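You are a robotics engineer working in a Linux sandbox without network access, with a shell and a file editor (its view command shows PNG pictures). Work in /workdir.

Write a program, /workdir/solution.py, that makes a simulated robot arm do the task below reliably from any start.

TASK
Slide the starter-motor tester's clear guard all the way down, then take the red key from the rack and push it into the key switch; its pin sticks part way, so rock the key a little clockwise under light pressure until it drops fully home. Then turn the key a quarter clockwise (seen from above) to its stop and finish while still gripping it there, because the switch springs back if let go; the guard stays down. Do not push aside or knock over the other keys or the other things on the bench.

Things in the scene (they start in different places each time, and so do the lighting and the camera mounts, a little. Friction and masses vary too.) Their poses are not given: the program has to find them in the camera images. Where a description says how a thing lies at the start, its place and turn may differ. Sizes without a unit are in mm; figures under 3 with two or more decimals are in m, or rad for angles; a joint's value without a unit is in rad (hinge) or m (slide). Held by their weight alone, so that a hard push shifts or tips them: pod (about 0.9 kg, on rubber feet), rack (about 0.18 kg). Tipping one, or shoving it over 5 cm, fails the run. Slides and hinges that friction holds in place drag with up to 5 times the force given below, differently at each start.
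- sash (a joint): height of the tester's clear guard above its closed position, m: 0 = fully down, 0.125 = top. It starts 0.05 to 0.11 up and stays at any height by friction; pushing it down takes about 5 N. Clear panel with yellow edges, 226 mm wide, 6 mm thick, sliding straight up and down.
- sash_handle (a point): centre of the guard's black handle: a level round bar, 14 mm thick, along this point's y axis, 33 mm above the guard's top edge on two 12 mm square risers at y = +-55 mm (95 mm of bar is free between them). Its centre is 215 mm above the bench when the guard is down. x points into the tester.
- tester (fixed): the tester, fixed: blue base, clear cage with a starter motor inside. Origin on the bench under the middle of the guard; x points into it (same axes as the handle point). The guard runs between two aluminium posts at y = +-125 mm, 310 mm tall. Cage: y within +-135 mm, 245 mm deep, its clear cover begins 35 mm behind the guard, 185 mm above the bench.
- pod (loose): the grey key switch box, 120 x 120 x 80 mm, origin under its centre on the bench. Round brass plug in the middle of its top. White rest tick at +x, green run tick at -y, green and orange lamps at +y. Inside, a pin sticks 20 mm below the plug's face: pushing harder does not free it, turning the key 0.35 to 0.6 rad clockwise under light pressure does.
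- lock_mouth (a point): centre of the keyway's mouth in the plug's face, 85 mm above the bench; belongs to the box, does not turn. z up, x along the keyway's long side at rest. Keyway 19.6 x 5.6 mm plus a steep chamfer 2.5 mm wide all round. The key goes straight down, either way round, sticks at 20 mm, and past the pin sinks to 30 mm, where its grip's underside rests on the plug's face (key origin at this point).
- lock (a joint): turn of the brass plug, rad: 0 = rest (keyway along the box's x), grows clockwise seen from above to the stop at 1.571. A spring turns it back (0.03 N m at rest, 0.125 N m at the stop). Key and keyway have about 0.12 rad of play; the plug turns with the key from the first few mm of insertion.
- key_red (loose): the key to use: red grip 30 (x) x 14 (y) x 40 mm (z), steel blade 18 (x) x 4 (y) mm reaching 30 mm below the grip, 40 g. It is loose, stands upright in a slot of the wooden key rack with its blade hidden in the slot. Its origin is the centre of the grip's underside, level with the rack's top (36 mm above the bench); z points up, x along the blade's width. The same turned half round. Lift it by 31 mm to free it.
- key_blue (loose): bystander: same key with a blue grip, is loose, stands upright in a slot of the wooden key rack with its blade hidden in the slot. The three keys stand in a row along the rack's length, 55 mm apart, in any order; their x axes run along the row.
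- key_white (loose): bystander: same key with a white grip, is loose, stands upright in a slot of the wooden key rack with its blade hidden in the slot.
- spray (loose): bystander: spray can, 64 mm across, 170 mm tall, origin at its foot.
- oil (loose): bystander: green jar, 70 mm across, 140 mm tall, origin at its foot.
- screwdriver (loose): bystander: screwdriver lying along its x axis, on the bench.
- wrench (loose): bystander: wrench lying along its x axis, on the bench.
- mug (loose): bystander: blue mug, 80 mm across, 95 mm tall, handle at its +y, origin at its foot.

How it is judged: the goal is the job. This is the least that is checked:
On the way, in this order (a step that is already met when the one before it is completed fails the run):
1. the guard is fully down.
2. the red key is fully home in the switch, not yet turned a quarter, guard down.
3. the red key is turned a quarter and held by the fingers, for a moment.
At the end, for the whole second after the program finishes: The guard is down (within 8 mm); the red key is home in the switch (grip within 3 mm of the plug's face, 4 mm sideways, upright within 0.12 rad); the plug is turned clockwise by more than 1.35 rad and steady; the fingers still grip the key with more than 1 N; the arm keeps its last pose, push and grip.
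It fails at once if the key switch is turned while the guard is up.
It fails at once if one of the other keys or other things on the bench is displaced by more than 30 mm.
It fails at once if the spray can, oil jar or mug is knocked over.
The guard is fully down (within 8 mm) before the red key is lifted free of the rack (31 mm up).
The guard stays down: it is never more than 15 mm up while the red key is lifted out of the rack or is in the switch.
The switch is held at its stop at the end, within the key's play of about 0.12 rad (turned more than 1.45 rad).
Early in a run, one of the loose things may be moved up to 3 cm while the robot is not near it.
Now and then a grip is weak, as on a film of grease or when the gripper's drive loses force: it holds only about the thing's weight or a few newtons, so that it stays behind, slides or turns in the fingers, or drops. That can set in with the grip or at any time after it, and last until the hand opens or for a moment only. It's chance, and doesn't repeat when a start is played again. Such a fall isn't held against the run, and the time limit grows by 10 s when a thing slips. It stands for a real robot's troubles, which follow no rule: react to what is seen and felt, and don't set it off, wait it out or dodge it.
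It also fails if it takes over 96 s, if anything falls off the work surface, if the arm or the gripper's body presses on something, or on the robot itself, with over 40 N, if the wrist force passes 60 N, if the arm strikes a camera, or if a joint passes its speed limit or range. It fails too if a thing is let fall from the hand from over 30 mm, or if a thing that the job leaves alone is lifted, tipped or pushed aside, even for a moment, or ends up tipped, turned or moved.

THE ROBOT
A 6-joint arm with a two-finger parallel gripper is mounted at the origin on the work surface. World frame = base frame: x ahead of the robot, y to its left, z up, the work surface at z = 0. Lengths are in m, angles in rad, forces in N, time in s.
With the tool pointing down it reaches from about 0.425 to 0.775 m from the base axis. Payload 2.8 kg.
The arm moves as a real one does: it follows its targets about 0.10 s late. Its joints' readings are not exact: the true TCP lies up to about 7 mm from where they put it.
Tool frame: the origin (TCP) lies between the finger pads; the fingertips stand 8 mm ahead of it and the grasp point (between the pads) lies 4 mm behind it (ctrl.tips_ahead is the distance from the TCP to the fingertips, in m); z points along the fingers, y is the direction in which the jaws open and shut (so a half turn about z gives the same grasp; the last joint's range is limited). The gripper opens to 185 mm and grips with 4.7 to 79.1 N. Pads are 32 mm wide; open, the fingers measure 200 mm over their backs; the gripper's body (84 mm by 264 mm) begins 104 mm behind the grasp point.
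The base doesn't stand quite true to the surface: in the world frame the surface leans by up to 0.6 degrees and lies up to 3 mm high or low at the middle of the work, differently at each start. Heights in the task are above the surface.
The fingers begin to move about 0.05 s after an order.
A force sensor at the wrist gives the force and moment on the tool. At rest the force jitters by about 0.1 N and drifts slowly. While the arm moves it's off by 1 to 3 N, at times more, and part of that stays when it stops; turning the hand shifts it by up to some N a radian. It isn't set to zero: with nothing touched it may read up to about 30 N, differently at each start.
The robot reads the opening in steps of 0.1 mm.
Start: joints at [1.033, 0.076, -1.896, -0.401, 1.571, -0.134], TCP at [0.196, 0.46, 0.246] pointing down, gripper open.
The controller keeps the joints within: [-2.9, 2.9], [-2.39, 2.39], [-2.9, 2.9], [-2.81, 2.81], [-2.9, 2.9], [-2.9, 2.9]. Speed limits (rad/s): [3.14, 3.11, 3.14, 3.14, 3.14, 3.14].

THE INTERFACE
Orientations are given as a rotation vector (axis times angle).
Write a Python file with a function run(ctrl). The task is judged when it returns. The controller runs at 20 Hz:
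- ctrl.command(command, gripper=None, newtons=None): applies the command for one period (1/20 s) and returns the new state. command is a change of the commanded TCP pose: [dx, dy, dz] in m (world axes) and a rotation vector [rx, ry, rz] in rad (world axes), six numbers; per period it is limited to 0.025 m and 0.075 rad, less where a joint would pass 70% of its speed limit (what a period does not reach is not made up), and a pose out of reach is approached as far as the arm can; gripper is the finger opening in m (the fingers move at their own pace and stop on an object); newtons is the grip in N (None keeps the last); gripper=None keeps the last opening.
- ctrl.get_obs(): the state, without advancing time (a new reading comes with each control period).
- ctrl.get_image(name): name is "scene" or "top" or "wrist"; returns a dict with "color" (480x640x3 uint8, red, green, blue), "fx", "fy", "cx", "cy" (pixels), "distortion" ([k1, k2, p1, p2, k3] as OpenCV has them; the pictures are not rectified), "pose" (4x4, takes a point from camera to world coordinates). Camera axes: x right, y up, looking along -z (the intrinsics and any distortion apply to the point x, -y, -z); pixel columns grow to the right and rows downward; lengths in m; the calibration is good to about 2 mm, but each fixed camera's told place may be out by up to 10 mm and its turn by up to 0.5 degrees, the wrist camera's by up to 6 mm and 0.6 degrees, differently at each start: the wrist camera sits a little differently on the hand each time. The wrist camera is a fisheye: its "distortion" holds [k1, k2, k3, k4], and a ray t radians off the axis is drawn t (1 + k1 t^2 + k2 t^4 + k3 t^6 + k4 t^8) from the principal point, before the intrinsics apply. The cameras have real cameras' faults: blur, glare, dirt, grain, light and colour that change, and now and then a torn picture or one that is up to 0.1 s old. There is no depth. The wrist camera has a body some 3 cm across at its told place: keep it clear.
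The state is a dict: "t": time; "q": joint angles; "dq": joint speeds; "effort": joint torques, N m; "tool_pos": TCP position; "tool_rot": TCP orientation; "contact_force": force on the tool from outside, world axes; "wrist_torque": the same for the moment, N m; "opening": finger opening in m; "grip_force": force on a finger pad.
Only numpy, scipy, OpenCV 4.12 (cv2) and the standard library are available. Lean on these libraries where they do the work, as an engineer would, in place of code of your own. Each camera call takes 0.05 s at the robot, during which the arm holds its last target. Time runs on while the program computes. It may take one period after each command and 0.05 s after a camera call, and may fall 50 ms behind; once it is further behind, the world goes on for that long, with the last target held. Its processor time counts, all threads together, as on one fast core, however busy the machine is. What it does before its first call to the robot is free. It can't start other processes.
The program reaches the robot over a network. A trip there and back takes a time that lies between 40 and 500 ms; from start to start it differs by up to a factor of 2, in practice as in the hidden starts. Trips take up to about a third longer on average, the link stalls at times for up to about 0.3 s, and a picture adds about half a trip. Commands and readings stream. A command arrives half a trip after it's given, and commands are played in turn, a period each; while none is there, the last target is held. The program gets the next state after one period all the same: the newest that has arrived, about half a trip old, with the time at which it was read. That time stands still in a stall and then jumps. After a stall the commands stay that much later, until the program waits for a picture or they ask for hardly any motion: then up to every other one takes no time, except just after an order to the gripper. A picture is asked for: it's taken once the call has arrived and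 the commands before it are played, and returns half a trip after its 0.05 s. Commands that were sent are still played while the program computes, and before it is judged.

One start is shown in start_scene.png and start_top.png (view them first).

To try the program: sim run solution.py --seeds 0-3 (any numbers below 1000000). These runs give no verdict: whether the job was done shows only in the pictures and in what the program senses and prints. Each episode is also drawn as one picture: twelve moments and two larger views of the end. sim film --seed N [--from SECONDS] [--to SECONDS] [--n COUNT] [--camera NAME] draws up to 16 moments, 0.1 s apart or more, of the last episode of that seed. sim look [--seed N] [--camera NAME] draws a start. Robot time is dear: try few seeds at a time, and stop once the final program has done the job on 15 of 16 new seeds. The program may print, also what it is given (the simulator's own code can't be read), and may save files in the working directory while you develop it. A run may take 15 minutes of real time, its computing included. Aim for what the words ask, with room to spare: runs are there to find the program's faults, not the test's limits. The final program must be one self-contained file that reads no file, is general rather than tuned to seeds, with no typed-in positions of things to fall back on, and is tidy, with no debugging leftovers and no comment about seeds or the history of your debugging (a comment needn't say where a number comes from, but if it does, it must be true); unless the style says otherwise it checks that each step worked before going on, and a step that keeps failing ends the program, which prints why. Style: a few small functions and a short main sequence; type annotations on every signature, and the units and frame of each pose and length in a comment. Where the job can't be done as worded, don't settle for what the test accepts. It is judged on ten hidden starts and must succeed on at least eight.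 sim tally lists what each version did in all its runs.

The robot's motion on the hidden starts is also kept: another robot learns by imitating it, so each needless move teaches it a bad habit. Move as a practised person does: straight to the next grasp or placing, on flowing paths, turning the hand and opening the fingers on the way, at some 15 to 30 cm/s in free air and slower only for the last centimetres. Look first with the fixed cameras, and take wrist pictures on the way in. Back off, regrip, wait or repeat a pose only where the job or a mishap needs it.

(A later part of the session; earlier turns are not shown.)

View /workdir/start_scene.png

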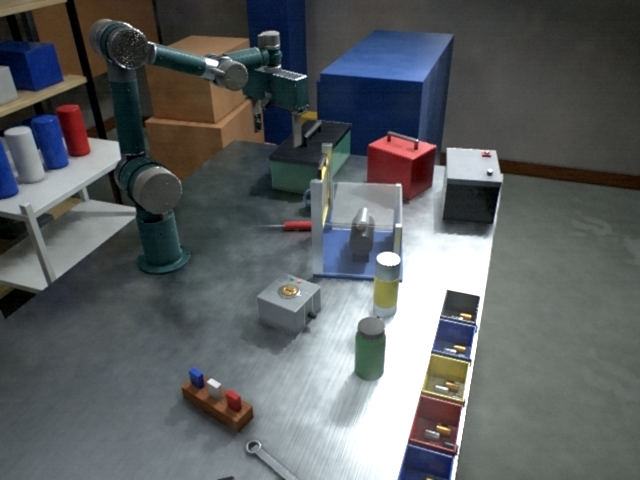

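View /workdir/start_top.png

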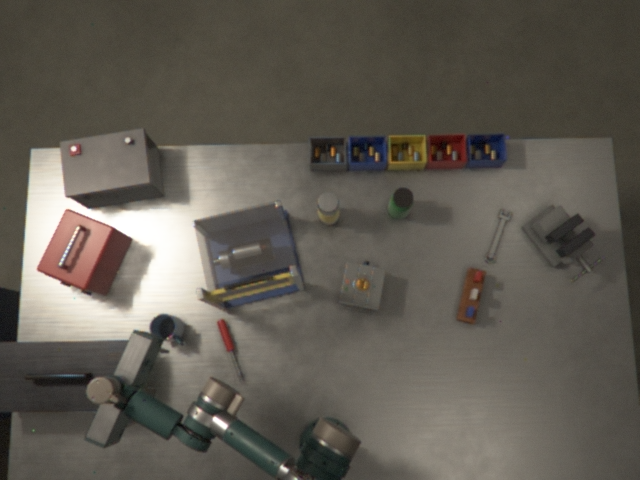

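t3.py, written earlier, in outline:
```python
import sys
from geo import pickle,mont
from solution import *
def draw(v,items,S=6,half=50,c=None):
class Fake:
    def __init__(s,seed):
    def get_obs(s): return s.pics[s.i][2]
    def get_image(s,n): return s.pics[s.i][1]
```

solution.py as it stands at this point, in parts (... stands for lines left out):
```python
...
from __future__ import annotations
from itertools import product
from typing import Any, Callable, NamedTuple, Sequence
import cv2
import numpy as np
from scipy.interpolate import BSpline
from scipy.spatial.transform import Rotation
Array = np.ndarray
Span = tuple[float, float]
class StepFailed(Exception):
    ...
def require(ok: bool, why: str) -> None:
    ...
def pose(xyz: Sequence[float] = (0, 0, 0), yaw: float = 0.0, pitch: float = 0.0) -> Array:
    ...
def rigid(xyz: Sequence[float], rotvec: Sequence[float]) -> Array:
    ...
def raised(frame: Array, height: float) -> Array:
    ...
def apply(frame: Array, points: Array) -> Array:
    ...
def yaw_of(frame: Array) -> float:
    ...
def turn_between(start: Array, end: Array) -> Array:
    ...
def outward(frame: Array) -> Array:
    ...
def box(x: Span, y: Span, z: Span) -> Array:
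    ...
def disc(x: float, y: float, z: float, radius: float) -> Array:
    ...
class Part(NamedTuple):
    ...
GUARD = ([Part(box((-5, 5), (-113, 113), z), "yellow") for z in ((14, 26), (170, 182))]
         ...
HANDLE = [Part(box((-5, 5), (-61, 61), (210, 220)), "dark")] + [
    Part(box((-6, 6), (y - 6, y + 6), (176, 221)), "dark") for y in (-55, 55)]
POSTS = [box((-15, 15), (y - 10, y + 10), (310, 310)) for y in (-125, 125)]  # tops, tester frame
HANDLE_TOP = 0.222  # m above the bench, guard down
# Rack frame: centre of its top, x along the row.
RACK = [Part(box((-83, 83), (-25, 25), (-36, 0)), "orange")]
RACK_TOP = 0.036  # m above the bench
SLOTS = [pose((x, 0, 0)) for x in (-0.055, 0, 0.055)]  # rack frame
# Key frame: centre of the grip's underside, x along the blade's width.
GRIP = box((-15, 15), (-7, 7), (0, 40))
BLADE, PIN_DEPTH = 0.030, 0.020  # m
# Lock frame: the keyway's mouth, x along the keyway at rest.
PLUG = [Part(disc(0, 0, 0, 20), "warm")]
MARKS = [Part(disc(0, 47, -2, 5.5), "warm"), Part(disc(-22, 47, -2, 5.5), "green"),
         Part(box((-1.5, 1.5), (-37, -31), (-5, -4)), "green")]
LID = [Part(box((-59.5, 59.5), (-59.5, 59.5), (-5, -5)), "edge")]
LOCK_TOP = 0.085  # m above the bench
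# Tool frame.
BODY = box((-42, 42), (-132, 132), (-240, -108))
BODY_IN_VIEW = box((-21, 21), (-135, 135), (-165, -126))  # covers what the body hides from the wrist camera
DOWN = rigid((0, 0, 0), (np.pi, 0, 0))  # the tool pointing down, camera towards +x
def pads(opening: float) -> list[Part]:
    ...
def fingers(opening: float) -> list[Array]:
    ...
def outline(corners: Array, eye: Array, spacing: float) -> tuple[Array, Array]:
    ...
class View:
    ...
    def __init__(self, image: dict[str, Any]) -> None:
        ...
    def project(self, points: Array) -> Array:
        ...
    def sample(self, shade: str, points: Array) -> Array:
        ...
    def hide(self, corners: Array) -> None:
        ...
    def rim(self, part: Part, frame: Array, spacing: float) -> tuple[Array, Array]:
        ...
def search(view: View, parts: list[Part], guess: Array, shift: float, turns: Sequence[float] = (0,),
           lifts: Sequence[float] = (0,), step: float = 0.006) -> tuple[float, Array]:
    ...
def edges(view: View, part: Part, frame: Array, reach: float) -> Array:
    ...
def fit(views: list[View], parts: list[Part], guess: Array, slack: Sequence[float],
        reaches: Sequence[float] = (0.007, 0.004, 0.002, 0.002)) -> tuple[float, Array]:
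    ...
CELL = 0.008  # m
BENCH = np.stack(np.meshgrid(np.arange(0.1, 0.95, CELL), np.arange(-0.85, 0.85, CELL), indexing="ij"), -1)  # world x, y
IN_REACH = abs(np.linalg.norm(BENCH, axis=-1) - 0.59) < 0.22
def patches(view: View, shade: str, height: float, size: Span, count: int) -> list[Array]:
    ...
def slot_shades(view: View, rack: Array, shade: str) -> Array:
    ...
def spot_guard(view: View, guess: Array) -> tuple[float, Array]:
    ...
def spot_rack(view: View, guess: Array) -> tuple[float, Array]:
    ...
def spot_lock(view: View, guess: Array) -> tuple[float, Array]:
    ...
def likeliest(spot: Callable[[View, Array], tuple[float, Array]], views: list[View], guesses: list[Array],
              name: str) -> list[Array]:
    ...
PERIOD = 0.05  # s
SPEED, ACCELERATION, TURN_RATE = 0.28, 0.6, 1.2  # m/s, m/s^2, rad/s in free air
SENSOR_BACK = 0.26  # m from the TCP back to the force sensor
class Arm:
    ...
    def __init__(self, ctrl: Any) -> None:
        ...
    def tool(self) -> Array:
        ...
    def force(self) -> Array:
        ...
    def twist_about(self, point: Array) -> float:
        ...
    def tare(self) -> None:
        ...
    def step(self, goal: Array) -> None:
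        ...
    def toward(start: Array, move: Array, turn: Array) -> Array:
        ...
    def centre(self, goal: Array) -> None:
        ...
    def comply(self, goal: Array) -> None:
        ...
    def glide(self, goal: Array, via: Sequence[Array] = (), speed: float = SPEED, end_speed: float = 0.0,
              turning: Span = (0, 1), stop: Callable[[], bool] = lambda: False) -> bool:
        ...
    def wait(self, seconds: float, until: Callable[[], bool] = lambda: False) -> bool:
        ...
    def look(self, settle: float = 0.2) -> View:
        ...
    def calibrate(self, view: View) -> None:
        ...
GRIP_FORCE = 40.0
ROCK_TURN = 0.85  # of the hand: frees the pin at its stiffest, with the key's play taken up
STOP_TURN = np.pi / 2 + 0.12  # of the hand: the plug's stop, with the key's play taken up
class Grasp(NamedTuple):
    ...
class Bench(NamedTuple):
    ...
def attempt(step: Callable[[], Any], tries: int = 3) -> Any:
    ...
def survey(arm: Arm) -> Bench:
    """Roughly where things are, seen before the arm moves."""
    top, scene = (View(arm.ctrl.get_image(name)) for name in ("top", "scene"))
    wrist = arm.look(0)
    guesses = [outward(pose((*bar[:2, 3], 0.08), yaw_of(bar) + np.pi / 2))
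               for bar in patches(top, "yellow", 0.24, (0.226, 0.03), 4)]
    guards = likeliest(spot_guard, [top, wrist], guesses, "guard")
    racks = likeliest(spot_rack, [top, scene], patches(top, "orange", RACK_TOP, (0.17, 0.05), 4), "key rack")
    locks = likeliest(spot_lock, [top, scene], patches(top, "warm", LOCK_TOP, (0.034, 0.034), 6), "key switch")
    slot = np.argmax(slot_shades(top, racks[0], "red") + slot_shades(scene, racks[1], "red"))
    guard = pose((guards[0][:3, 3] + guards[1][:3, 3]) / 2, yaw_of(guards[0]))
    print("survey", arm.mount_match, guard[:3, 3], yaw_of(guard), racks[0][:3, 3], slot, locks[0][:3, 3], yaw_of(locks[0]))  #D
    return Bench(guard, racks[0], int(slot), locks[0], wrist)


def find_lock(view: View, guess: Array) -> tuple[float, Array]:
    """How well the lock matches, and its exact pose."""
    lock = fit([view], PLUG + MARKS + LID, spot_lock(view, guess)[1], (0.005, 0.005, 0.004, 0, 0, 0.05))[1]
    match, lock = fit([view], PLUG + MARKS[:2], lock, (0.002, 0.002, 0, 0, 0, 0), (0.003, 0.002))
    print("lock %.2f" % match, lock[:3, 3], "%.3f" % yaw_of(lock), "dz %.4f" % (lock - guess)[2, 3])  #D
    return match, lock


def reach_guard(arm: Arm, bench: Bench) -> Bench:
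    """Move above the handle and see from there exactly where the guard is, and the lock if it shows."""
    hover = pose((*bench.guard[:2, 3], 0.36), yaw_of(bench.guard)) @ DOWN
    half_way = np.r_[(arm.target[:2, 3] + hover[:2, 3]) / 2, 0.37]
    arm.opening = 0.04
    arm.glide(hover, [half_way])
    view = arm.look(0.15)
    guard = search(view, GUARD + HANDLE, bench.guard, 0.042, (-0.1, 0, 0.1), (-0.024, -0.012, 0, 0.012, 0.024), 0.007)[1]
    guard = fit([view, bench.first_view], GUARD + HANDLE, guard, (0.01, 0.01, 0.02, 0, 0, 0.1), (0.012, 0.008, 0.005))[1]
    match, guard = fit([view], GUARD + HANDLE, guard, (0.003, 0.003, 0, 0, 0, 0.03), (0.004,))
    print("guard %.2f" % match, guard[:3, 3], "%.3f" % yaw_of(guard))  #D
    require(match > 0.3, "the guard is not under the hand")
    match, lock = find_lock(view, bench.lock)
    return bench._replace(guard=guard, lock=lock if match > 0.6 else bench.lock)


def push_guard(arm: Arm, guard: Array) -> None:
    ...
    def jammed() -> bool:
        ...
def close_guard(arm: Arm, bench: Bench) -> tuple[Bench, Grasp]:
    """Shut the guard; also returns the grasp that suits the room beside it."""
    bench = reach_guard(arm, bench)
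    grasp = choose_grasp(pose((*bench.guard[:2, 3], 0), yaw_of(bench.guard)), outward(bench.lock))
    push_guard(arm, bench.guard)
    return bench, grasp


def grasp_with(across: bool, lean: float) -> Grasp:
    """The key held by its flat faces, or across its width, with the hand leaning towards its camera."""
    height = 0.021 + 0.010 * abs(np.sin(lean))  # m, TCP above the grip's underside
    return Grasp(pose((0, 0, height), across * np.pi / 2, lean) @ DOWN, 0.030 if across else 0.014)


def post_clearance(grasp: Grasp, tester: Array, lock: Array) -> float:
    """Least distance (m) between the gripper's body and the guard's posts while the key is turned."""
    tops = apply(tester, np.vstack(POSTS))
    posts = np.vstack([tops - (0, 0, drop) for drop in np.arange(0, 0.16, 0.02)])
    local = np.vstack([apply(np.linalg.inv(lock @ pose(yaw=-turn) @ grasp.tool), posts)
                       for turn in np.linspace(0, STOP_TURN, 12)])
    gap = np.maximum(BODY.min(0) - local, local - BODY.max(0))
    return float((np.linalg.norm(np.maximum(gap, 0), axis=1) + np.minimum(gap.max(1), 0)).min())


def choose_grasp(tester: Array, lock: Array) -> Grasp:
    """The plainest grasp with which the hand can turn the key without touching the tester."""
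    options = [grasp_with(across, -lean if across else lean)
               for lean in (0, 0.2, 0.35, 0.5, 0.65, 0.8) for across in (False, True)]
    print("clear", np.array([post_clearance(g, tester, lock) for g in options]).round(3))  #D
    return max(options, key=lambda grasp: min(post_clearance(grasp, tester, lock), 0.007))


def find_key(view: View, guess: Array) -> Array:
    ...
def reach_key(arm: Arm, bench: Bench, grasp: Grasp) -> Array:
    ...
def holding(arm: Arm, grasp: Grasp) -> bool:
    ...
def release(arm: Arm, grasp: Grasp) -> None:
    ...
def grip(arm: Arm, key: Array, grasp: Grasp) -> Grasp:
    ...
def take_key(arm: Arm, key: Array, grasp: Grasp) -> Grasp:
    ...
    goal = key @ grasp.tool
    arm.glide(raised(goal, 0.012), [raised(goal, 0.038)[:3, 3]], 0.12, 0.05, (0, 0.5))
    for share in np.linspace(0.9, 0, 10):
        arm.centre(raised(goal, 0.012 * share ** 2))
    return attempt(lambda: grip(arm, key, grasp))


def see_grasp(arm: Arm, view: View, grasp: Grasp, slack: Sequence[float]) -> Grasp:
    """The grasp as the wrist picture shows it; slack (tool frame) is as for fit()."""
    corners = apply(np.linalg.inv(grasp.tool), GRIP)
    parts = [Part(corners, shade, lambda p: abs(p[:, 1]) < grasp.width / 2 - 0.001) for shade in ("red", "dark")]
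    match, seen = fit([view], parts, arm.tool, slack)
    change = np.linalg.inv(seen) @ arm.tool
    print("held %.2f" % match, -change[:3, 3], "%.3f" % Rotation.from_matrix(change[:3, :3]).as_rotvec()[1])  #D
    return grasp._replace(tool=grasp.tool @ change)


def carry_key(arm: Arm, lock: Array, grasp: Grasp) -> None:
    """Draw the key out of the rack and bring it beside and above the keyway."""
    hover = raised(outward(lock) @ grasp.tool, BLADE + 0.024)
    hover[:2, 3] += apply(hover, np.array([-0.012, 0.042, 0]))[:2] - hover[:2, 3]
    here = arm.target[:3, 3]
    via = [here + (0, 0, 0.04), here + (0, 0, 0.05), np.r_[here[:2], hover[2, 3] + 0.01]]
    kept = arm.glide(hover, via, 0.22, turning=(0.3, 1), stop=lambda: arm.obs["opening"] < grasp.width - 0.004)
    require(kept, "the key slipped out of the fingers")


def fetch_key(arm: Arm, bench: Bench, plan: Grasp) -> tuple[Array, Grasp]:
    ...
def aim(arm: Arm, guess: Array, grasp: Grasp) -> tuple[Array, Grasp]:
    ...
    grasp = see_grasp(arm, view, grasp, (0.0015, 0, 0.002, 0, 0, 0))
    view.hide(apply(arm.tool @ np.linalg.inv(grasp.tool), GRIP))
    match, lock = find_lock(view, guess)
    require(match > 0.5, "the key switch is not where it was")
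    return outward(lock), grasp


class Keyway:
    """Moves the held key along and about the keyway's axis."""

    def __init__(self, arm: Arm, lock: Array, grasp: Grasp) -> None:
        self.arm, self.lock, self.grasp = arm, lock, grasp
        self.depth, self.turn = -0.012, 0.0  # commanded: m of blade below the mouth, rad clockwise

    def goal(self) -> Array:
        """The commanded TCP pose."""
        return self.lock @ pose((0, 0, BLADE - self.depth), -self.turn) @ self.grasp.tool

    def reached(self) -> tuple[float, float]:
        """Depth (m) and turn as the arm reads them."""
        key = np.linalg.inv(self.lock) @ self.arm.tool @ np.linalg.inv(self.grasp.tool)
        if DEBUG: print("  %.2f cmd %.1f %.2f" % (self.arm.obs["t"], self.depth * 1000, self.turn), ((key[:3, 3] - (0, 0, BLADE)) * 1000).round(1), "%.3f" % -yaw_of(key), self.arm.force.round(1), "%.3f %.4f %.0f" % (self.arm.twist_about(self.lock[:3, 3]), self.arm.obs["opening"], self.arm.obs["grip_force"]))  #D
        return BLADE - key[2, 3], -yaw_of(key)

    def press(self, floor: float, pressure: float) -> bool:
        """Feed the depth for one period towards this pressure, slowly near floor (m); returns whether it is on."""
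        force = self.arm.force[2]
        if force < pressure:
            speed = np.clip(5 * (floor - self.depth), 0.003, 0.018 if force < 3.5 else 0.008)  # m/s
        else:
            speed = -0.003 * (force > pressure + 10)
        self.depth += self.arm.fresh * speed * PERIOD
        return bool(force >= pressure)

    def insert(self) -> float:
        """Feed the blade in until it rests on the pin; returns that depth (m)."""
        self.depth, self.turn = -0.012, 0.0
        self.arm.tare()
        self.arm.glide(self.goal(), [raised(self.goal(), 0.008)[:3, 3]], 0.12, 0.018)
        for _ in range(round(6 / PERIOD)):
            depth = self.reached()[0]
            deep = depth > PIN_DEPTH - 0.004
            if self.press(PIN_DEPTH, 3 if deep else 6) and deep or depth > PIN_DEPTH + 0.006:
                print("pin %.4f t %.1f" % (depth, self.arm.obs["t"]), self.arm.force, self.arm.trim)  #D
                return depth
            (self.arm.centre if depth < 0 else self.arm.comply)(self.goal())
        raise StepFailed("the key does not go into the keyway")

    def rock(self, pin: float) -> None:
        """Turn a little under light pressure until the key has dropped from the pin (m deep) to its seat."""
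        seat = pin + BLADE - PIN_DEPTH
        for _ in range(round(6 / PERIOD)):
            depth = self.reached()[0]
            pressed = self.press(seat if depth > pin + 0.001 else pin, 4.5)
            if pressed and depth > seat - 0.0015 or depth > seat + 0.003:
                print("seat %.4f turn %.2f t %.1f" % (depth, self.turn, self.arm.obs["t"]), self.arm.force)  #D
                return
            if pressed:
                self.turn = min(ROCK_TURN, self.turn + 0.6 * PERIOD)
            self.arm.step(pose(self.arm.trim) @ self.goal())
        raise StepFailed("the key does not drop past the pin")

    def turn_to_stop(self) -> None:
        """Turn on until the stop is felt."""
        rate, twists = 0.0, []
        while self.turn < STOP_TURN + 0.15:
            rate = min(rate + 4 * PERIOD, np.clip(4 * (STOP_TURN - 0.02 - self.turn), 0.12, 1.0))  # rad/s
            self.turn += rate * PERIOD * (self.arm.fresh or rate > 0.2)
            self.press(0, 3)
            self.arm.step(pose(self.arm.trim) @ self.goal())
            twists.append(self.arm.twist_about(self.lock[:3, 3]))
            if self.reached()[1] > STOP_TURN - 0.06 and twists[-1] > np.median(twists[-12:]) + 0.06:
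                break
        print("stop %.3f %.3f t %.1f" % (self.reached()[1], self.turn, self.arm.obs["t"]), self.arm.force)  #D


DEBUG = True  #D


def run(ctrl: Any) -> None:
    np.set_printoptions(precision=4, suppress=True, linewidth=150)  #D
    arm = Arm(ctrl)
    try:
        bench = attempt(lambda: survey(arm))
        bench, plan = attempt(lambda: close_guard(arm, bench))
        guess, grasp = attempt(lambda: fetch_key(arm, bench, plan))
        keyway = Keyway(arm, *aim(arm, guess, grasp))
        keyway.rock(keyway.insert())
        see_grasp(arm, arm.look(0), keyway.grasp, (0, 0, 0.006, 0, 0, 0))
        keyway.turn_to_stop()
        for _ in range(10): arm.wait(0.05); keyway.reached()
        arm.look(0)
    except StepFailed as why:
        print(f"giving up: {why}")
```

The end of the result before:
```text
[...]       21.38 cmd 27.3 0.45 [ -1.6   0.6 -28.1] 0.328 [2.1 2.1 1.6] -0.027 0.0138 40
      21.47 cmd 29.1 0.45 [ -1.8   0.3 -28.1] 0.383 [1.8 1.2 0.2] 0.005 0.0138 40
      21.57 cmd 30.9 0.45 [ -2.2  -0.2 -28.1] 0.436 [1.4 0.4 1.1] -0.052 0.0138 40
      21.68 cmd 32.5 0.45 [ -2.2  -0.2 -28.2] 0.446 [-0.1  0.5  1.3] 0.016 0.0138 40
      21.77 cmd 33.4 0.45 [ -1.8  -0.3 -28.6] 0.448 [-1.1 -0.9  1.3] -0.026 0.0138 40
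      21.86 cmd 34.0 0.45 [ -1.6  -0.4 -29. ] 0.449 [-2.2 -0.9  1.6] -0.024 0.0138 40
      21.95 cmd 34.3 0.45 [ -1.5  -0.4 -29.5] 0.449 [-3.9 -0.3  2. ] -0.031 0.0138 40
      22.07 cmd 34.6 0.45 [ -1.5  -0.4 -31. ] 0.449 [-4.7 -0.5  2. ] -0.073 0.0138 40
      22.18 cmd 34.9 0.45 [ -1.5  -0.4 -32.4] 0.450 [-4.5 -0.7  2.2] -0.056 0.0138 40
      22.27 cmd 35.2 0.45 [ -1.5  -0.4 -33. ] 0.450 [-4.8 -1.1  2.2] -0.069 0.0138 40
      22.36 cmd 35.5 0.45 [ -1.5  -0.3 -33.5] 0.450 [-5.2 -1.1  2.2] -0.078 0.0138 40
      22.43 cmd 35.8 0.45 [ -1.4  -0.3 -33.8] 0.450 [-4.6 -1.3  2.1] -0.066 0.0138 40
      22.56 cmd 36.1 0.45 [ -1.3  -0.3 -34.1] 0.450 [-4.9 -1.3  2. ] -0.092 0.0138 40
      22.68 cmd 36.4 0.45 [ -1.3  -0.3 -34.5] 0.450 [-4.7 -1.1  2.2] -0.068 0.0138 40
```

```bash
cd /workdir; awk '/seat 0.0346/{p=1} p' o.log | awk 'NR%2==0' | cut -c1-110; cat > t5.py <<'E'
from t3 import *
for s,g in ((0,[.445,-.035,.085]),(1,[.59,-.06,.085]),(2,[.447,-.122,.085]),(3,[.546,-.043,.085]),(6,[.52,.047,.085])):
    print(s)
    for v,T,o in list(views(s))[1:4]:
        print('%.1f'%o['t'],end=' ');find_lock(v,pose(g))
E
python3 t5.py; sim film --seed 6 --from 3 --to 12 --n 16 --camera top
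```

View /workdir/pics/film_34_6.png

```text
    held 0.19 [0.     0.     0.0005] 0.000
      23.24 cmd 36.5 0.48 [ -0.6  -0.2 -34.7] 0.450 [-7.9 -1.8 11.5] -0.112 0.0138 40
      23.33 cmd 36.5 0.55 [ -0.6  -0.2 -34.7] 0.450 [-7.9 -1.7 11.4] -0.109 0.0138 40
      23.44 cmd 36.5 0.65 [ -0.5  -0.2 -34.7] 0.452 [-9.3 -2.1 13. ] -0.094 0.0138 40
      23.52 cmd 36.2 0.75 [  0.    0.  -34.9] 0.469 [-13.6  -3.4  28.1] -0.100 0.0138 40
      23.65 cmd 35.9 0.85 [  1.1   0.4 -35. ] 0.551 [-13.   -2.9  30.4] -0.057 0.0138 40
      23.72 cmd 35.6 0.95 [  1.1   0.5 -34.9] 0.603 [-12.5  -2.2  26.7] -0.104 0.0138 40
      23.83 cmd 35.3 1.05 [  1.2   0.7 -34.9] 0.712 [-9.1 -1.5 22. ] -0.025 0.0138 40
      23.95 cmd 35.0 1.15 [  1.2   0.8 -34.9] 0.828 [-4.8 -1.  15.1] 0.023 0.0138 40
      24.05 cmd 34.9 1.25 [  1.3   0.9 -34.8] 0.928 [-1.2 -0.9 10.3] 0.118 0.0138 40
      24.11 cmd 34.9 1.35 [  1.3   1.  -34.7] 0.986 [ 0.5 -0.4  6.9] 0.147 0.0138 40
      24.24 cmd 34.9 1.45 [  1.    0.8 -34.7] 1.119 [ 0.9 -1.5  4.1] 0.187 0.0138 40
      24.33 cmd 34.9 1.53 [  0.8   0.6 -34.7] 1.211 [-0.  -1.9  3.8] 0.194 0.0138 40
      24.43 cmd 34.9 1.58 [  0.6   0.4 -34.7] 1.302 [ 0.3 -2.2  3.9] 0.279 0.0138 40
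      24.55 cmd 35.0 1.61 [  0.5   0.3 -34.7] 1.419 [-0.8 -2.3  3.2] 0.336 0.0138 40
      24.63 cmd 35.0 1.63 [  0.3   0.2 -34.8] 1.492 [-0.5 -2.1  4.7] 0.351 0.0138 40
      24.75 cmd 35.0 1.65 [  0.    0.1 -34.8] 1.563 [-1.3 -2.7  3.3] 0.394 0.0138 40
      24.85 cmd 35.2 1.66 [ -0.3  -0.1 -34.7] 1.602 [-2.1 -3.   1.1] 0.451 0.0138 40
      24.93 cmd 35.5 1.67 [ -0.6  -0.1 -34.7] 1.621 [-2.  -3.3  0.8] 0.472 0.0138 40
      24.98 cmd 35.6 1.68 [ -0.7  -0.2 -34.7] 1.631 [-2.  -3.5  0.4] 0.505 0.0138 40
      25.02 cmd 35.6 1.68 [ -0.9  -0.2 -34.7] 1.639 [-2.4 -3.6  0.4] 0.475 0.0138 40
      25.15 cmd 35.6 1.68 [ -1.2  -0.2 -34.7] 1.656 [-2.9 -3.5 -0.7] 0.497 0.0138 40
      25.25 cmd 35.6 1.68 [ -1.4  -0.2 -34.6] 1.668 [-3.7 -3.7 -1.8] 0.475 0.0138 40
      25.34 cmd 35.6 1.68 [ -1.7  -0.2 -34.6] 1.676 [-3.7 -3.6 -1.6] 0.496 0.0138 40
      25.45 cmd 35.6 1.68 [ -1.6  -0.1 -34.6] 1.677 [-4.4 -3.1 -2.5] 0.493 0.0138 40
seed 1 drawn, picture: /workdir/pics/film_34_1.png
seed 3 drawn, picture: /workdir/pics/film_34_3.png
4 run
0
3.6 lock 0.88 [ 0.4457 -0.0284  0.0876] 0.181 dz 0.0026
11.0 lock 0.00 [ 0.391 -0.089  0.085] 0.000 dz 0.0000
15.0 lock 0.97 [ 0.4492 -0.0484  0.0862] 0.190 dz 0.0012
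1
3.3 lock 0.98 [ 0.5823 -0.0582  0.085 ] -0.075 dz 0.0000
11.0 lock 1.00 [ 0.6079 -0.0702  0.0831] -0.085 dz -0.0019
14.9 lock 1.00 [ 0.6081 -0.0702  0.0848] -0.077 dz -0.0002
2
3.8 lock 1.00 [ 0.4474 -0.1221  0.0859] -0.366 dz 0.0009
11.0 lock 0.00 [ 0.393 -0.176  0.085] 0.000 dz 0.0000
14.6 lock 1.00 [ 0.4499 -0.1212  0.0824] -0.354 dz -0.0026
3
3.6 lock 1.00 [ 0.5459 -0.0432  0.0815] -0.274 dz -0.0035
11.2 lock 1.00 [ 0.5492 -0.0451  0.0828] -0.281 dz -0.0022
15.2 lock 1.00 [ 0.5484 -0.0441  0.0808] -0.271 dz -0.0042
6
3.6 lock 1.00 [0.514  0.0475 0.0861] -0.140 dz 0.0011
10.7 lock 0.90 [0.5413 0.0441 0.0871] -0.150 dz 0.0021
15.1 lock 0.98 [0.5407 0.0442 0.0879] -0.144 dz 0.0029
picture: /workdir/pics/part_0_6.png
```

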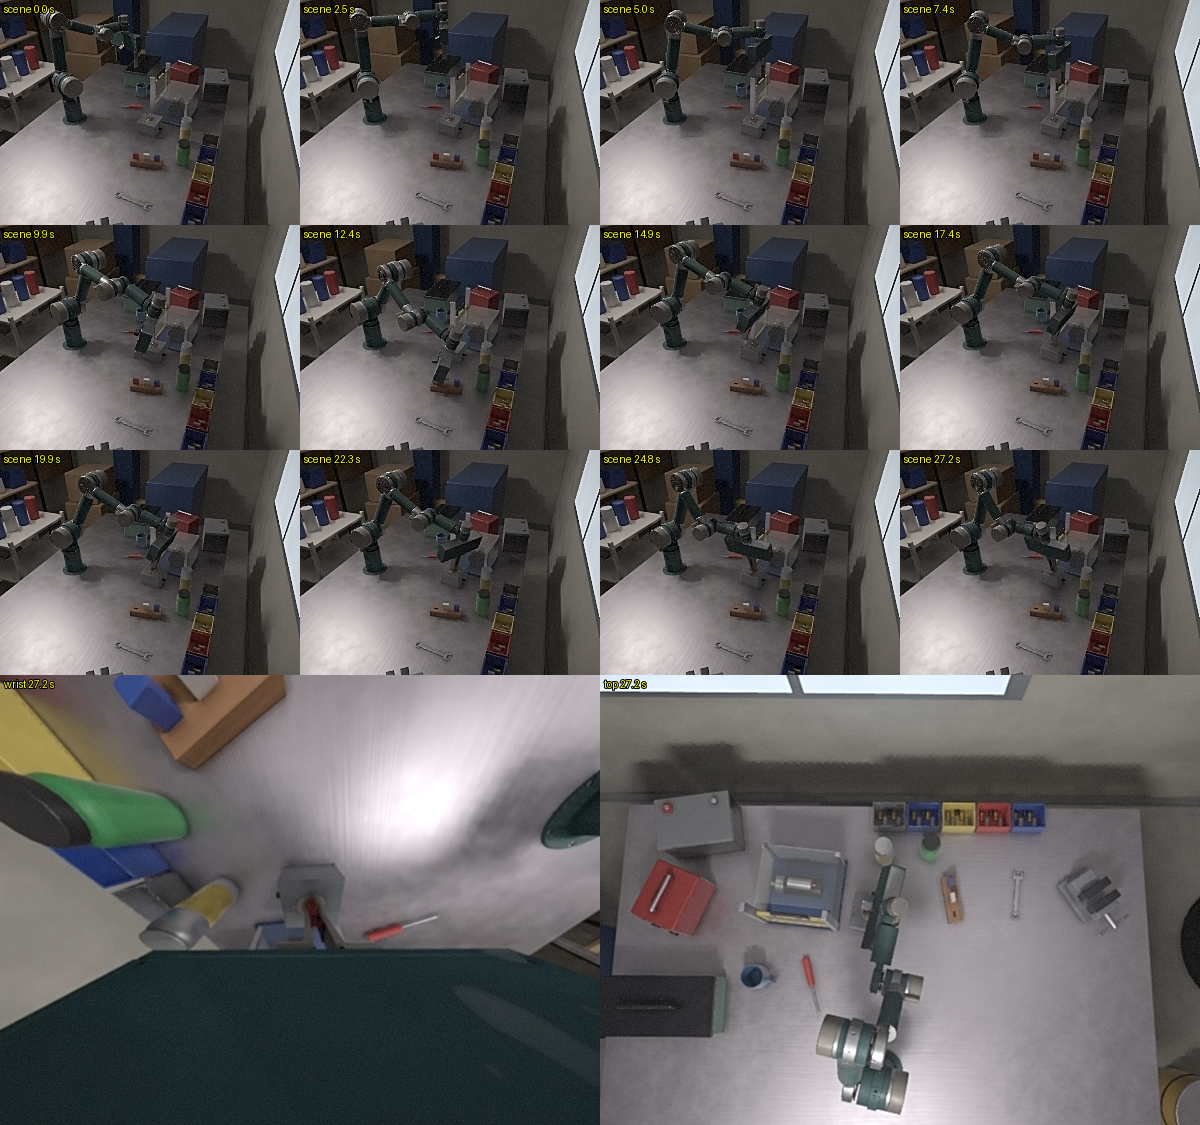

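View /workdir/pics/part_0_6.png

```bash
cd /workdir; sim film --seed 0 --from 3 --to 10.5 --n 16 --camera top;  sim film --seed 1 --from 3 --to 10.5 --n 16 --camera top; python3 - <<'E'
import cv2,glob,numpy as np
fs=sorted(glob.glob('pics/part_*'));print(fs)
rows=[]
for f in fs:
    im=cv2.imread(f);h,w=im.shape[0]//4,im.shape[1]//4
    t=[im[r*h:(r+1)*h,c*w:(c+1)*w][int(.42*h):int(.72*h),int(.42*w):int(.6*w)] for r in range(4) for c in range(4)]
    rows.append(cv2.resize(np.hstack(t),(1920,160)))
cv2.imwrite('a.png',np.vstack(rows))
E
```

View /workdir/a.png

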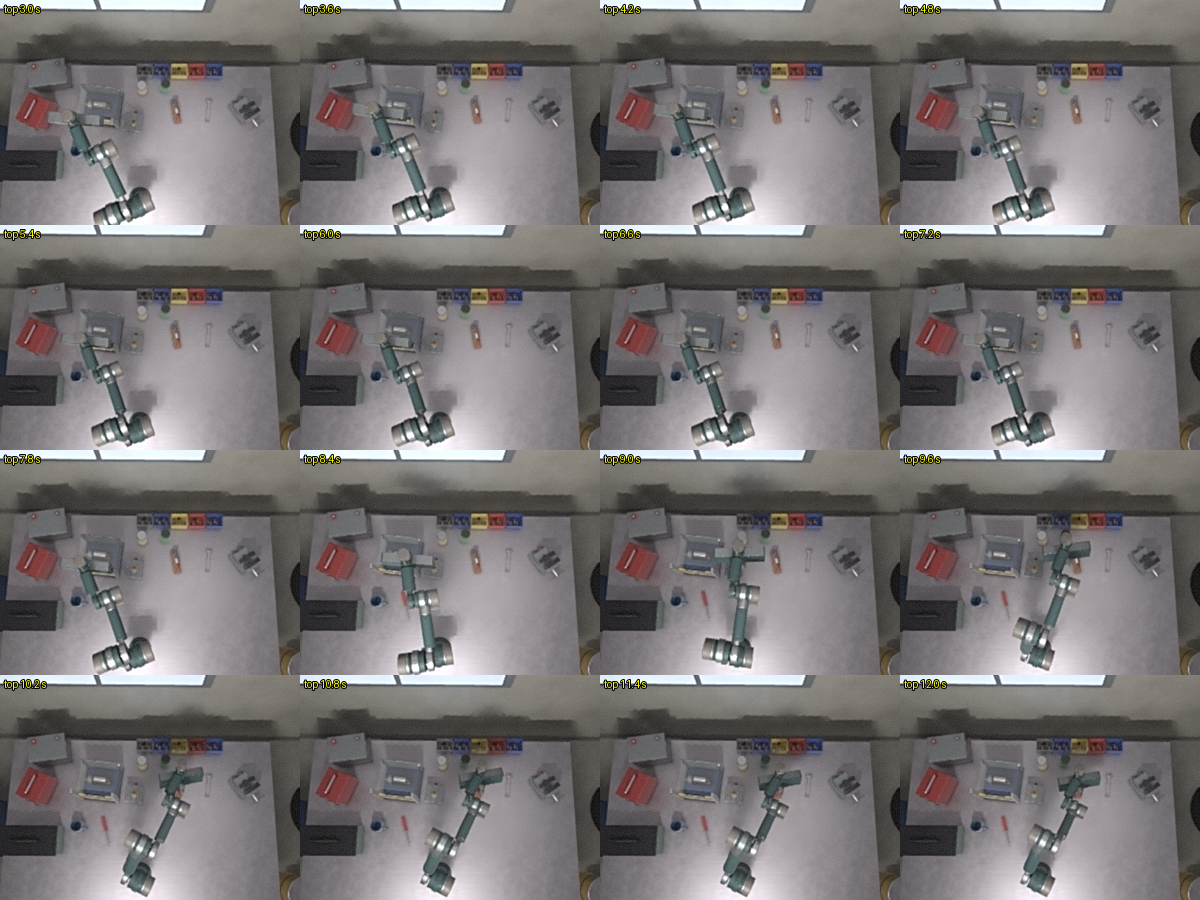

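```text
picture: /workdir/pics/part_1_0.png
picture: /workdir/pics/part_2_1.png
['pics/part_0_6.png', 'pics/part_1_0.png', 'pics/part_2_1.png']
```

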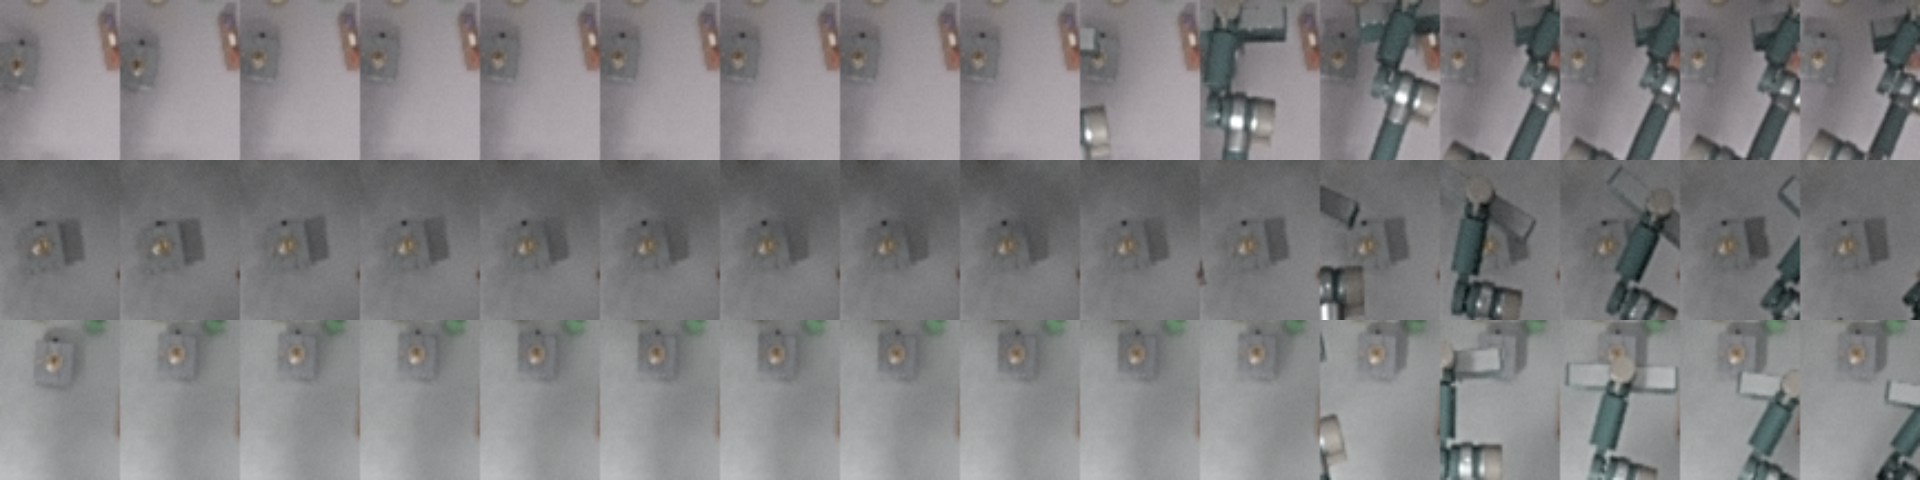

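```bash
cd /workdir; python3 - <<'E'
s=open('solution.py').read()
s=s.replace('''    bench = reach_guard(arm, bench)
    grasp = choose_grasp(pose((*bench.guard[:2, 3], 0), yaw_of(bench.guard)), outward(bench.lock))
    push_guard(arm, bench.guard)
    return bench, grasp
''','''    bench = reach_guard(arm, bench)
    plain = grasp_with(False, 0)
    cramped = post_clearance(plain, bench) < 0.04
    push_guard(arm, bench.guard)
    if not cramped:
        return bench, plain
    bench = with_lock_seen(bench, arm.look(0.1))  # a small shift of the box would matter
    return bench, choose_grasp(bench)
''')
s=s.replace('''    match, lock = find_lock(view, bench.lock)
    return bench._replace(guard=guard, lock=lock if match > 0.6 else bench.lock)
''','''    return with_lock_seen(bench._replace(guard=guard), view)
''')
s=s.replace('''def reach_guard(''','''def with_lock_seen(bench: Bench, view: View) -> Bench:
    """The bench with the lock's pose renewed, if this wrist picture shows it well."""
    match, lock = find_lock(view, bench.lock)
    return bench._replace(lock=lock) if match > 0.8 else bench


def reach_guard(''')
s=s.replace("def post_clearance(grasp: Grasp, tester: Array, lock: Array)","def post_clearance(grasp: Grasp, bench: Bench)").replace("tops = apply(tester, np.vstack(POSTS))","tops = apply(raised(bench.guard, -bench.guard[2, 3]), np.vstack(POSTS))").replace("np.linalg.inv(lock @ pose(yaw=-turn) @ grasp.tool)","np.linalg.inv(bench.lock @ pose(yaw=-turn) @ grasp.tool)")
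s=s.replace("def choose_grasp(tester: Array, lock: Array)","def choose_grasp(bench: Bench)").replace("post_clearance(g, tester, lock)","post_clearance(g, bench)").replace("post_clearance(grasp, tester, lock)","post_clearance(grasp, bench)")
s=s.replace("return Bench(guard, racks[0], int(slot), locks[0], wrist)","return Bench(guard, racks[0], int(slot), outward(locks[0]), wrist)")
s=s.replace('''"dz %.4f" % (lock - guess)[2, 3])  #D
    return match, lock''','''"dz %.4f" % (lock - guess)[2, 3])  #D
    return match, outward(lock)''').replace("raised(outward(lock) @ grasp.tool","raised(lock @ grasp.tool")
s=s.replace("# Lock frame: the keyway's mouth, x along the keyway at rest.","# Lock frame: the keyway's mouth, x along the keyway at rest (the marks are for x towards the white tick).")
i=s.index("def see_grasp");j=s.index("def carry_key")
s=s[:i]+'''def see_grasp(arm: Arm, view: View, grasp: Grasp) -> Grasp:
    """The grasp as the wrist picture shows it: the key may have slid along its length in the fingers."""
    corners = apply(np.linalg.inv(grasp.tool), GRIP)
    parts = [Part(corners, shade, lambda p: abs(p[:, 1]) < grasp.width / 2 - 0.001) for shade in ("red", "dark")]
    seen = search(view, parts, arm.tool, 0, lifts=np.arange(-13, 7) * 0.002, step=0.0012)[1]
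    slid = abs(seen - arm.tool)[2, 3] > 0.005
    print("slid", (seen - arm.tool)[2, 3].round(3), end=" ")  #D
    match, seen = fit([view], parts, seen if slid else arm.tool, (0.001, 0, 0.002, 0, 0, 0), (0.003, 0.002))
    change = np.linalg.inv(seen) @ arm.tool
    print("held %.2f" % match, -change[:3, 3])  #D
    return grasp._replace(tool=grasp.tool @ change)


'''+s[j:]
i=s.index("def aim(");
s=s[:i]+'''class Keyway:
    """Works the held key along and about the keyway's axis."""

    def __init__(self, arm: Arm, lock: Array, grasp: Grasp, plan: Grasp) -> None:
        self.arm, self.lock, self.grasp, self.plan = arm, lock, grasp, plan
        self.depth, self.turn = 0.0, 0.0  # commanded: m of blade below the mouth, and clockwise turn

    def goal(self) -> Array:
        """The commanded TCP pose."""
        return self.lock @ pose((0, 0, BLADE - self.depth), -self.turn) @ self.grasp.tool

    def reached(self) -> tuple[float, float]:
        """Depth (m) and turn as the arm reads them."""
        key = np.linalg.inv(self.lock) @ self.arm.tool @ np.linalg.inv(self.grasp.tool)
        if DEBUG: print("  %.2f cmd %.1f %.2f" % (self.arm.obs["t"], self.depth * 1000, self.turn), ((key[:3, 3] - (0, 0, BLADE)) * 1000).round(1), "%.3f" % -yaw_of(key), self.arm.force.round(1), "%.3f %.4f %.0f" % (self.arm.twist_about(self.lock[:3, 3]), self.arm.obs["opening"], self.arm.obs["grip_force"]))  #D
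        return BLADE - key[2, 3], -yaw_of(key)

    def press(self, floor: float, pressure: float) -> bool:
        """Feed the depth for one period towards this pressure, slowly near floor (m); returns whether it is on."""
        force = self.arm.force[2]
        if force < pressure:
            speed = np.clip(5 * (floor - self.depth), 0.003, 0.018 if force < 3.5 else 0.008)  # m/s
        else:
            speed = -0.003 * (force > pressure + 10)
        self.depth += self.arm.fresh * speed * PERIOD
        return bool(force >= pressure)

    def aim(self) -> None:
        """Find the lock and the held key in one wrist picture."""
        view = self.arm.look()
        self.grasp = see_grasp(self.arm, view, self.grasp)
        view.hide(apply(self.arm.tool @ np.linalg.inv(self.grasp.tool), GRIP))
        match, lock = find_lock(view, self.lock)
        require(match > 0.5, "the key switch is not where it was")
        self.lock = lock

    def enter(self) -> None:
        """Bring the blade over the keyway and feed it in until it is well inside."""
        attempt(self.aim)
        self.depth = -0.012
        self.arm.tare()
        self.arm.glide(self.goal(), [raised(self.goal(), 0.008)[:3, 3]], 0.12, 0.018)
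        for _ in range(round(4 / PERIOD)):
            depth = self.reached()[0]
            if depth > 0.010:
                return
            self.press(PIN_DEPTH, 6)
            (self.arm.centre if depth < 0 else self.arm.comply)(self.goal())
        self.arm.glide(lock_hover(self.lock, self.grasp), [raised(self.arm.target, 0.04)[:3, 3]], 0.12)
        raise StepFailed("the key does not go into the keyway")

    def feel_floor(self, floor: float) -> float:
        """Feed the key on until it rests on something near floor (m); returns that depth (m)."""
        for _ in range(round(6 / PERIOD)):
            depth = self.reached()[0]
            require(depth < floor + 0.008, "the key slides in the fingers")
            deep = depth > floor - 0.007
            if self.press(floor, 3 if depth > floor - 0.004 else 6) and deep:
                print("pin %.4f t %.1f" % (depth, self.arm.obs["t"]), self.arm.force, self.arm.trim)  #D
                return depth
            self.arm.comply(self.goal())
        raise StepFailed("the key jams in the keyway")

    def rock(self, pin: float) -> None:
        """Turn a little under light pressure until the key has dropped from the pin (m deep) to its seat."""
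        seat = pin + BLADE - PIN_DEPTH
        for _ in range(round(6 / PERIOD)):
            depth = self.reached()[0]
            require(depth < seat + 0.002, "the key slides in the fingers")
            pressed = self.press(seat + 0.0005 if depth > pin + 0.001 else pin, 4.5)
            if pressed and depth > seat - 0.001:
                print("seat %.4f turn %.2f t %.1f" % (depth, self.turn, self.arm.obs["t"]), self.arm.force)  #D
                return
            if pressed:
                self.turn = min(ROCK_TURN, self.turn + 0.6 * PERIOD)
            self.arm.step(pose(self.arm.trim) @ self.goal())
        raise StepFailed("the key does not drop past the pin")

    def turn_to_stop(self) -> None:
        """Turn on until the stop is felt, or certainly reached, and check the grip there."""
        upright = abs(self.grasp.tool[2, 2]) > 0.99  # a leaning hand swings the whole arm round
        rate, twists, lowest = 0.0, [], self.depth + 0.003
        while self.turn < STOP_TURN + 0.08:
            rate = min(rate + 4 * PERIOD, np.clip(4 * (STOP_TURN - self.turn), 0.12, 1.0 if upright else 0.5))  # rad/s
            self.turn += rate * PERIOD * (self.arm.fresh or rate > 0.2)
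            self.press(0, 3)
            self.depth = min(self.depth, lowest)
            self.arm.step(pose(self.arm.trim) @ self.goal())
            twists.append(self.arm.twist_about(self.lock[:3, 3]))
            if self.reached()[1] > STOP_TURN - 0.02 and twists[-1] > np.median(twists[-12:]) + 0.06:
                break
        print("stop %.3f %.3f t %.1f" % (self.reached()[1], self.turn, self.arm.obs["t"]), self.arm.force, "%.3f" % (twists[-1] - np.median(twists[-12:])))  #D
        slipped = self.arm.wait(0.4, lambda: not holding(self.arm, self.grasp))
        require(not slipped and self.reached()[1] > STOP_TURN - 0.03, "the key is not held at the stop")

    def regrip(self) -> None:
        """Let the switch back to rest and take the key afresh, where it stands in the keyway."""
        self.depth, self.turn = self.reached()[0], 0.0
        self.arm.glide(self.goal())
        release(self.arm, self.plan)
        self.depth, self.grasp = PIN_DEPTH + 0.003, self.plan
        self.arm.glide(self.goal(), speed=0.08)
        self.arm.wait(0.2)
        self.arm.tare()
        key = raised(self.lock, BLADE - self.depth)
        self.grasp = attempt(lambda: grip(self.arm, key, self.plan))
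        self.grasp = min((self.plan._replace(tool=raised(self.grasp.tool, depth - self.depth)) for depth in (PIN_DEPTH, BLADE)),
                         key=lambda grasp, view=self.arm.look(0): -key_contrast(self.arm, view, grasp))
        self.depth = self.reached()[0]

    def switch_on(self) -> None:
        """Seat the entered key and turn it to the stop; after a slip, take it afresh and go on."""
        for tries_left in (3, 2, 1, 0):
            try:
                if self.depth > (PIN_DEPTH + BLADE) / 2:
                    self.feel_floor(BLADE)
                else:
                    self.rock(self.feel_floor(PIN_DEPTH))
                return self.turn_to_stop()
            except StepFailed as why:
                require(tries_left > 0, str(why))
                print(f"taking the key afresh: {why}")
                self.regrip()


DEBUG = True  #D


def run(ctrl: Any) -> None:
    np.set_printoptions(precision=4, suppress=True, linewidth=150)  #D
    arm = Arm(ctrl)
    try:
        bench = attempt(lambda: survey(arm))
        bench, plan = attempt(lambda: close_guard(arm, bench))
        lock, grasp = attempt(lambda: fetch_key(arm, bench, plan))
        keyway = Keyway(arm, lock, grasp, plan)
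        attempt(keyway.enter)
        keyway.switch_on()
        arm.look(0)  #D
    except StepFailed as why:
        print(f"giving up: {why}")
'''
s=s.replace('''def carry_key(arm: Arm, lock: Array, grasp: Grasp) -> None:
    """Draw the key out of the rack and bring it beside and above the keyway."""
    hover = raised(lock @ grasp.tool, BLADE + 0.024)
    hover[:2, 3] += apply(hover, np.array([-0.012, 0.042, 0]))[:2] - hover[:2, 3]
''','''def lock_hover(lock: Array, grasp: Grasp) -> Array:
    """TCP pose with the key above the keyway and to its side, so that it does not hide the plug."""
    hover = raised(lock @ grasp.tool, BLADE + 0.024)
    hover[:2, 3] = apply(hover, np.array([-0.012, 0.042, 0]))[:2]
    return hover


def carry_key(arm: Arm, lock: Array, grasp: Grasp) -> None:
    """Draw the key straight out of the rack and bring it to the lock."""
    hover = lock_hover(lock, grasp)
''')
s=s.replace('''def see_grasp(''','''def held_key(grasp: Grasp) -> list[Part]:
    """The key's grip in the tool frame; the edges that run from pad to pad are crisp."""
    corners = apply(np.linalg.inv(grasp.tool), GRIP)
    return [Part(corners, shade, lambda p: abs(p[:, 1]) < grasp.width / 2 - 0.001) for shade in ("red", "dark")]


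def key_contrast(arm: Arm, view: View, grasp: Grasp) -> float:
    """How well the wrist picture agrees with this grasp."""
    return search(view, held_key(grasp), arm.tool, 0, step=0.0012)[0]


def see_grasp(''').replace('''    corners = apply(np.linalg.inv(grasp.tool), GRIP)
    parts = [Part(corners, shade, lambda p: abs(p[:, 1]) < grasp.width / 2 - 0.001) for shade in ("red", "dark")]
''','''    parts = held_key(grasp)
''')
open('solution.py','w').write(s)
E
cat > t6.py <<'E'
from t3 import *
ims=[]
for s in (0,1,2,3,6):
    f=Fake(s);a=Arm(f);g=grasp_with(False,.35 if s==6 else 0)
    for k,(v,T,o) in enumerate(views(s)):
        if k in (3,4):
            a.obs=o;print(s,k,end=' ');g2=see_grasp(a,v,g)
            print(np.array([key_contrast(a,v,g._replace(tool=raised(g.tool,d))) for d in np.arange(-10,11,2)/1000]).round(2))
            ims.append(draw(v,[(held_key(g2),T)],S=6,half=32))
cv2.imwrite('a.png',mont(ims[::2]+ims[1::2],5))
E
python3 t6.py
```

View /workdir/a.png

```text
0 3 slid -0.004 held 0.69 [ 0.0002 -0.      0.0003]
[-0.05 -0.02  0.21  0.36  0.46  0.51  0.65  0.66  0.58  0.37  0.15]
0 4 slid -0.002 held 0.53 [0.0001 0.     0.0003]
[-0.06 -0.04  0.01  0.02  0.11  0.25  0.33  0.31  0.23  0.05 -0.06]
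1 3 slid -0.002 held 0.56 [-0.     -0.      0.0001]
[-0.01  0.11  0.29  0.47  0.54  0.65  0.71  0.64  0.47  0.24  0.07]
1 4 slid -0.002 held 0.83 [-0.0001 -0.      0.0002]
[0.01 0.06 0.14 0.24 0.31 0.39 0.42 0.31 0.14 0.07 0.08]
2 3 slid -0.002 held 0.69 [0.0002 0.     0.0003]
[-0.1  -0.08  0.01  0.34  0.46  0.52  0.64  0.64  0.53  0.29  0.1 ]
2 4 slid -0.002 held 0.52 [0.0001 0.     0.0001]
[-0.08 -0.06 -0.04  0.05  0.1   0.21  0.28  0.29  0.23  0.07  0.03]
3 3 slid 0.0 held 0.74 [-0.0003  0.     -0.0003]
[0.25 0.36 0.45 0.51 0.59 0.66 0.61 0.43 0.28 0.11 0.05]
3 4 slid -0.002 held 0.64 [-0.      0.      0.0001]
[-0.02  0.02  0.08  0.13  0.24  0.4   0.46  0.44  0.31  0.06 -0.03]
6 3 slid 0.0 held 0.86 [-0.0002 -0.     -0.0001]
[-0.03 -0.03 -0.04  0.05  0.24  0.28  0.16  0.1   0.   -0.04 -0.02]
6 4 slid -0.006 held 0.77 [0.0022 0.     0.0058]
[ 0.02 -0.04  0.01  0.09 -0.   -0.14 -0.13  0.16  0.19  0.16  0.12]
```

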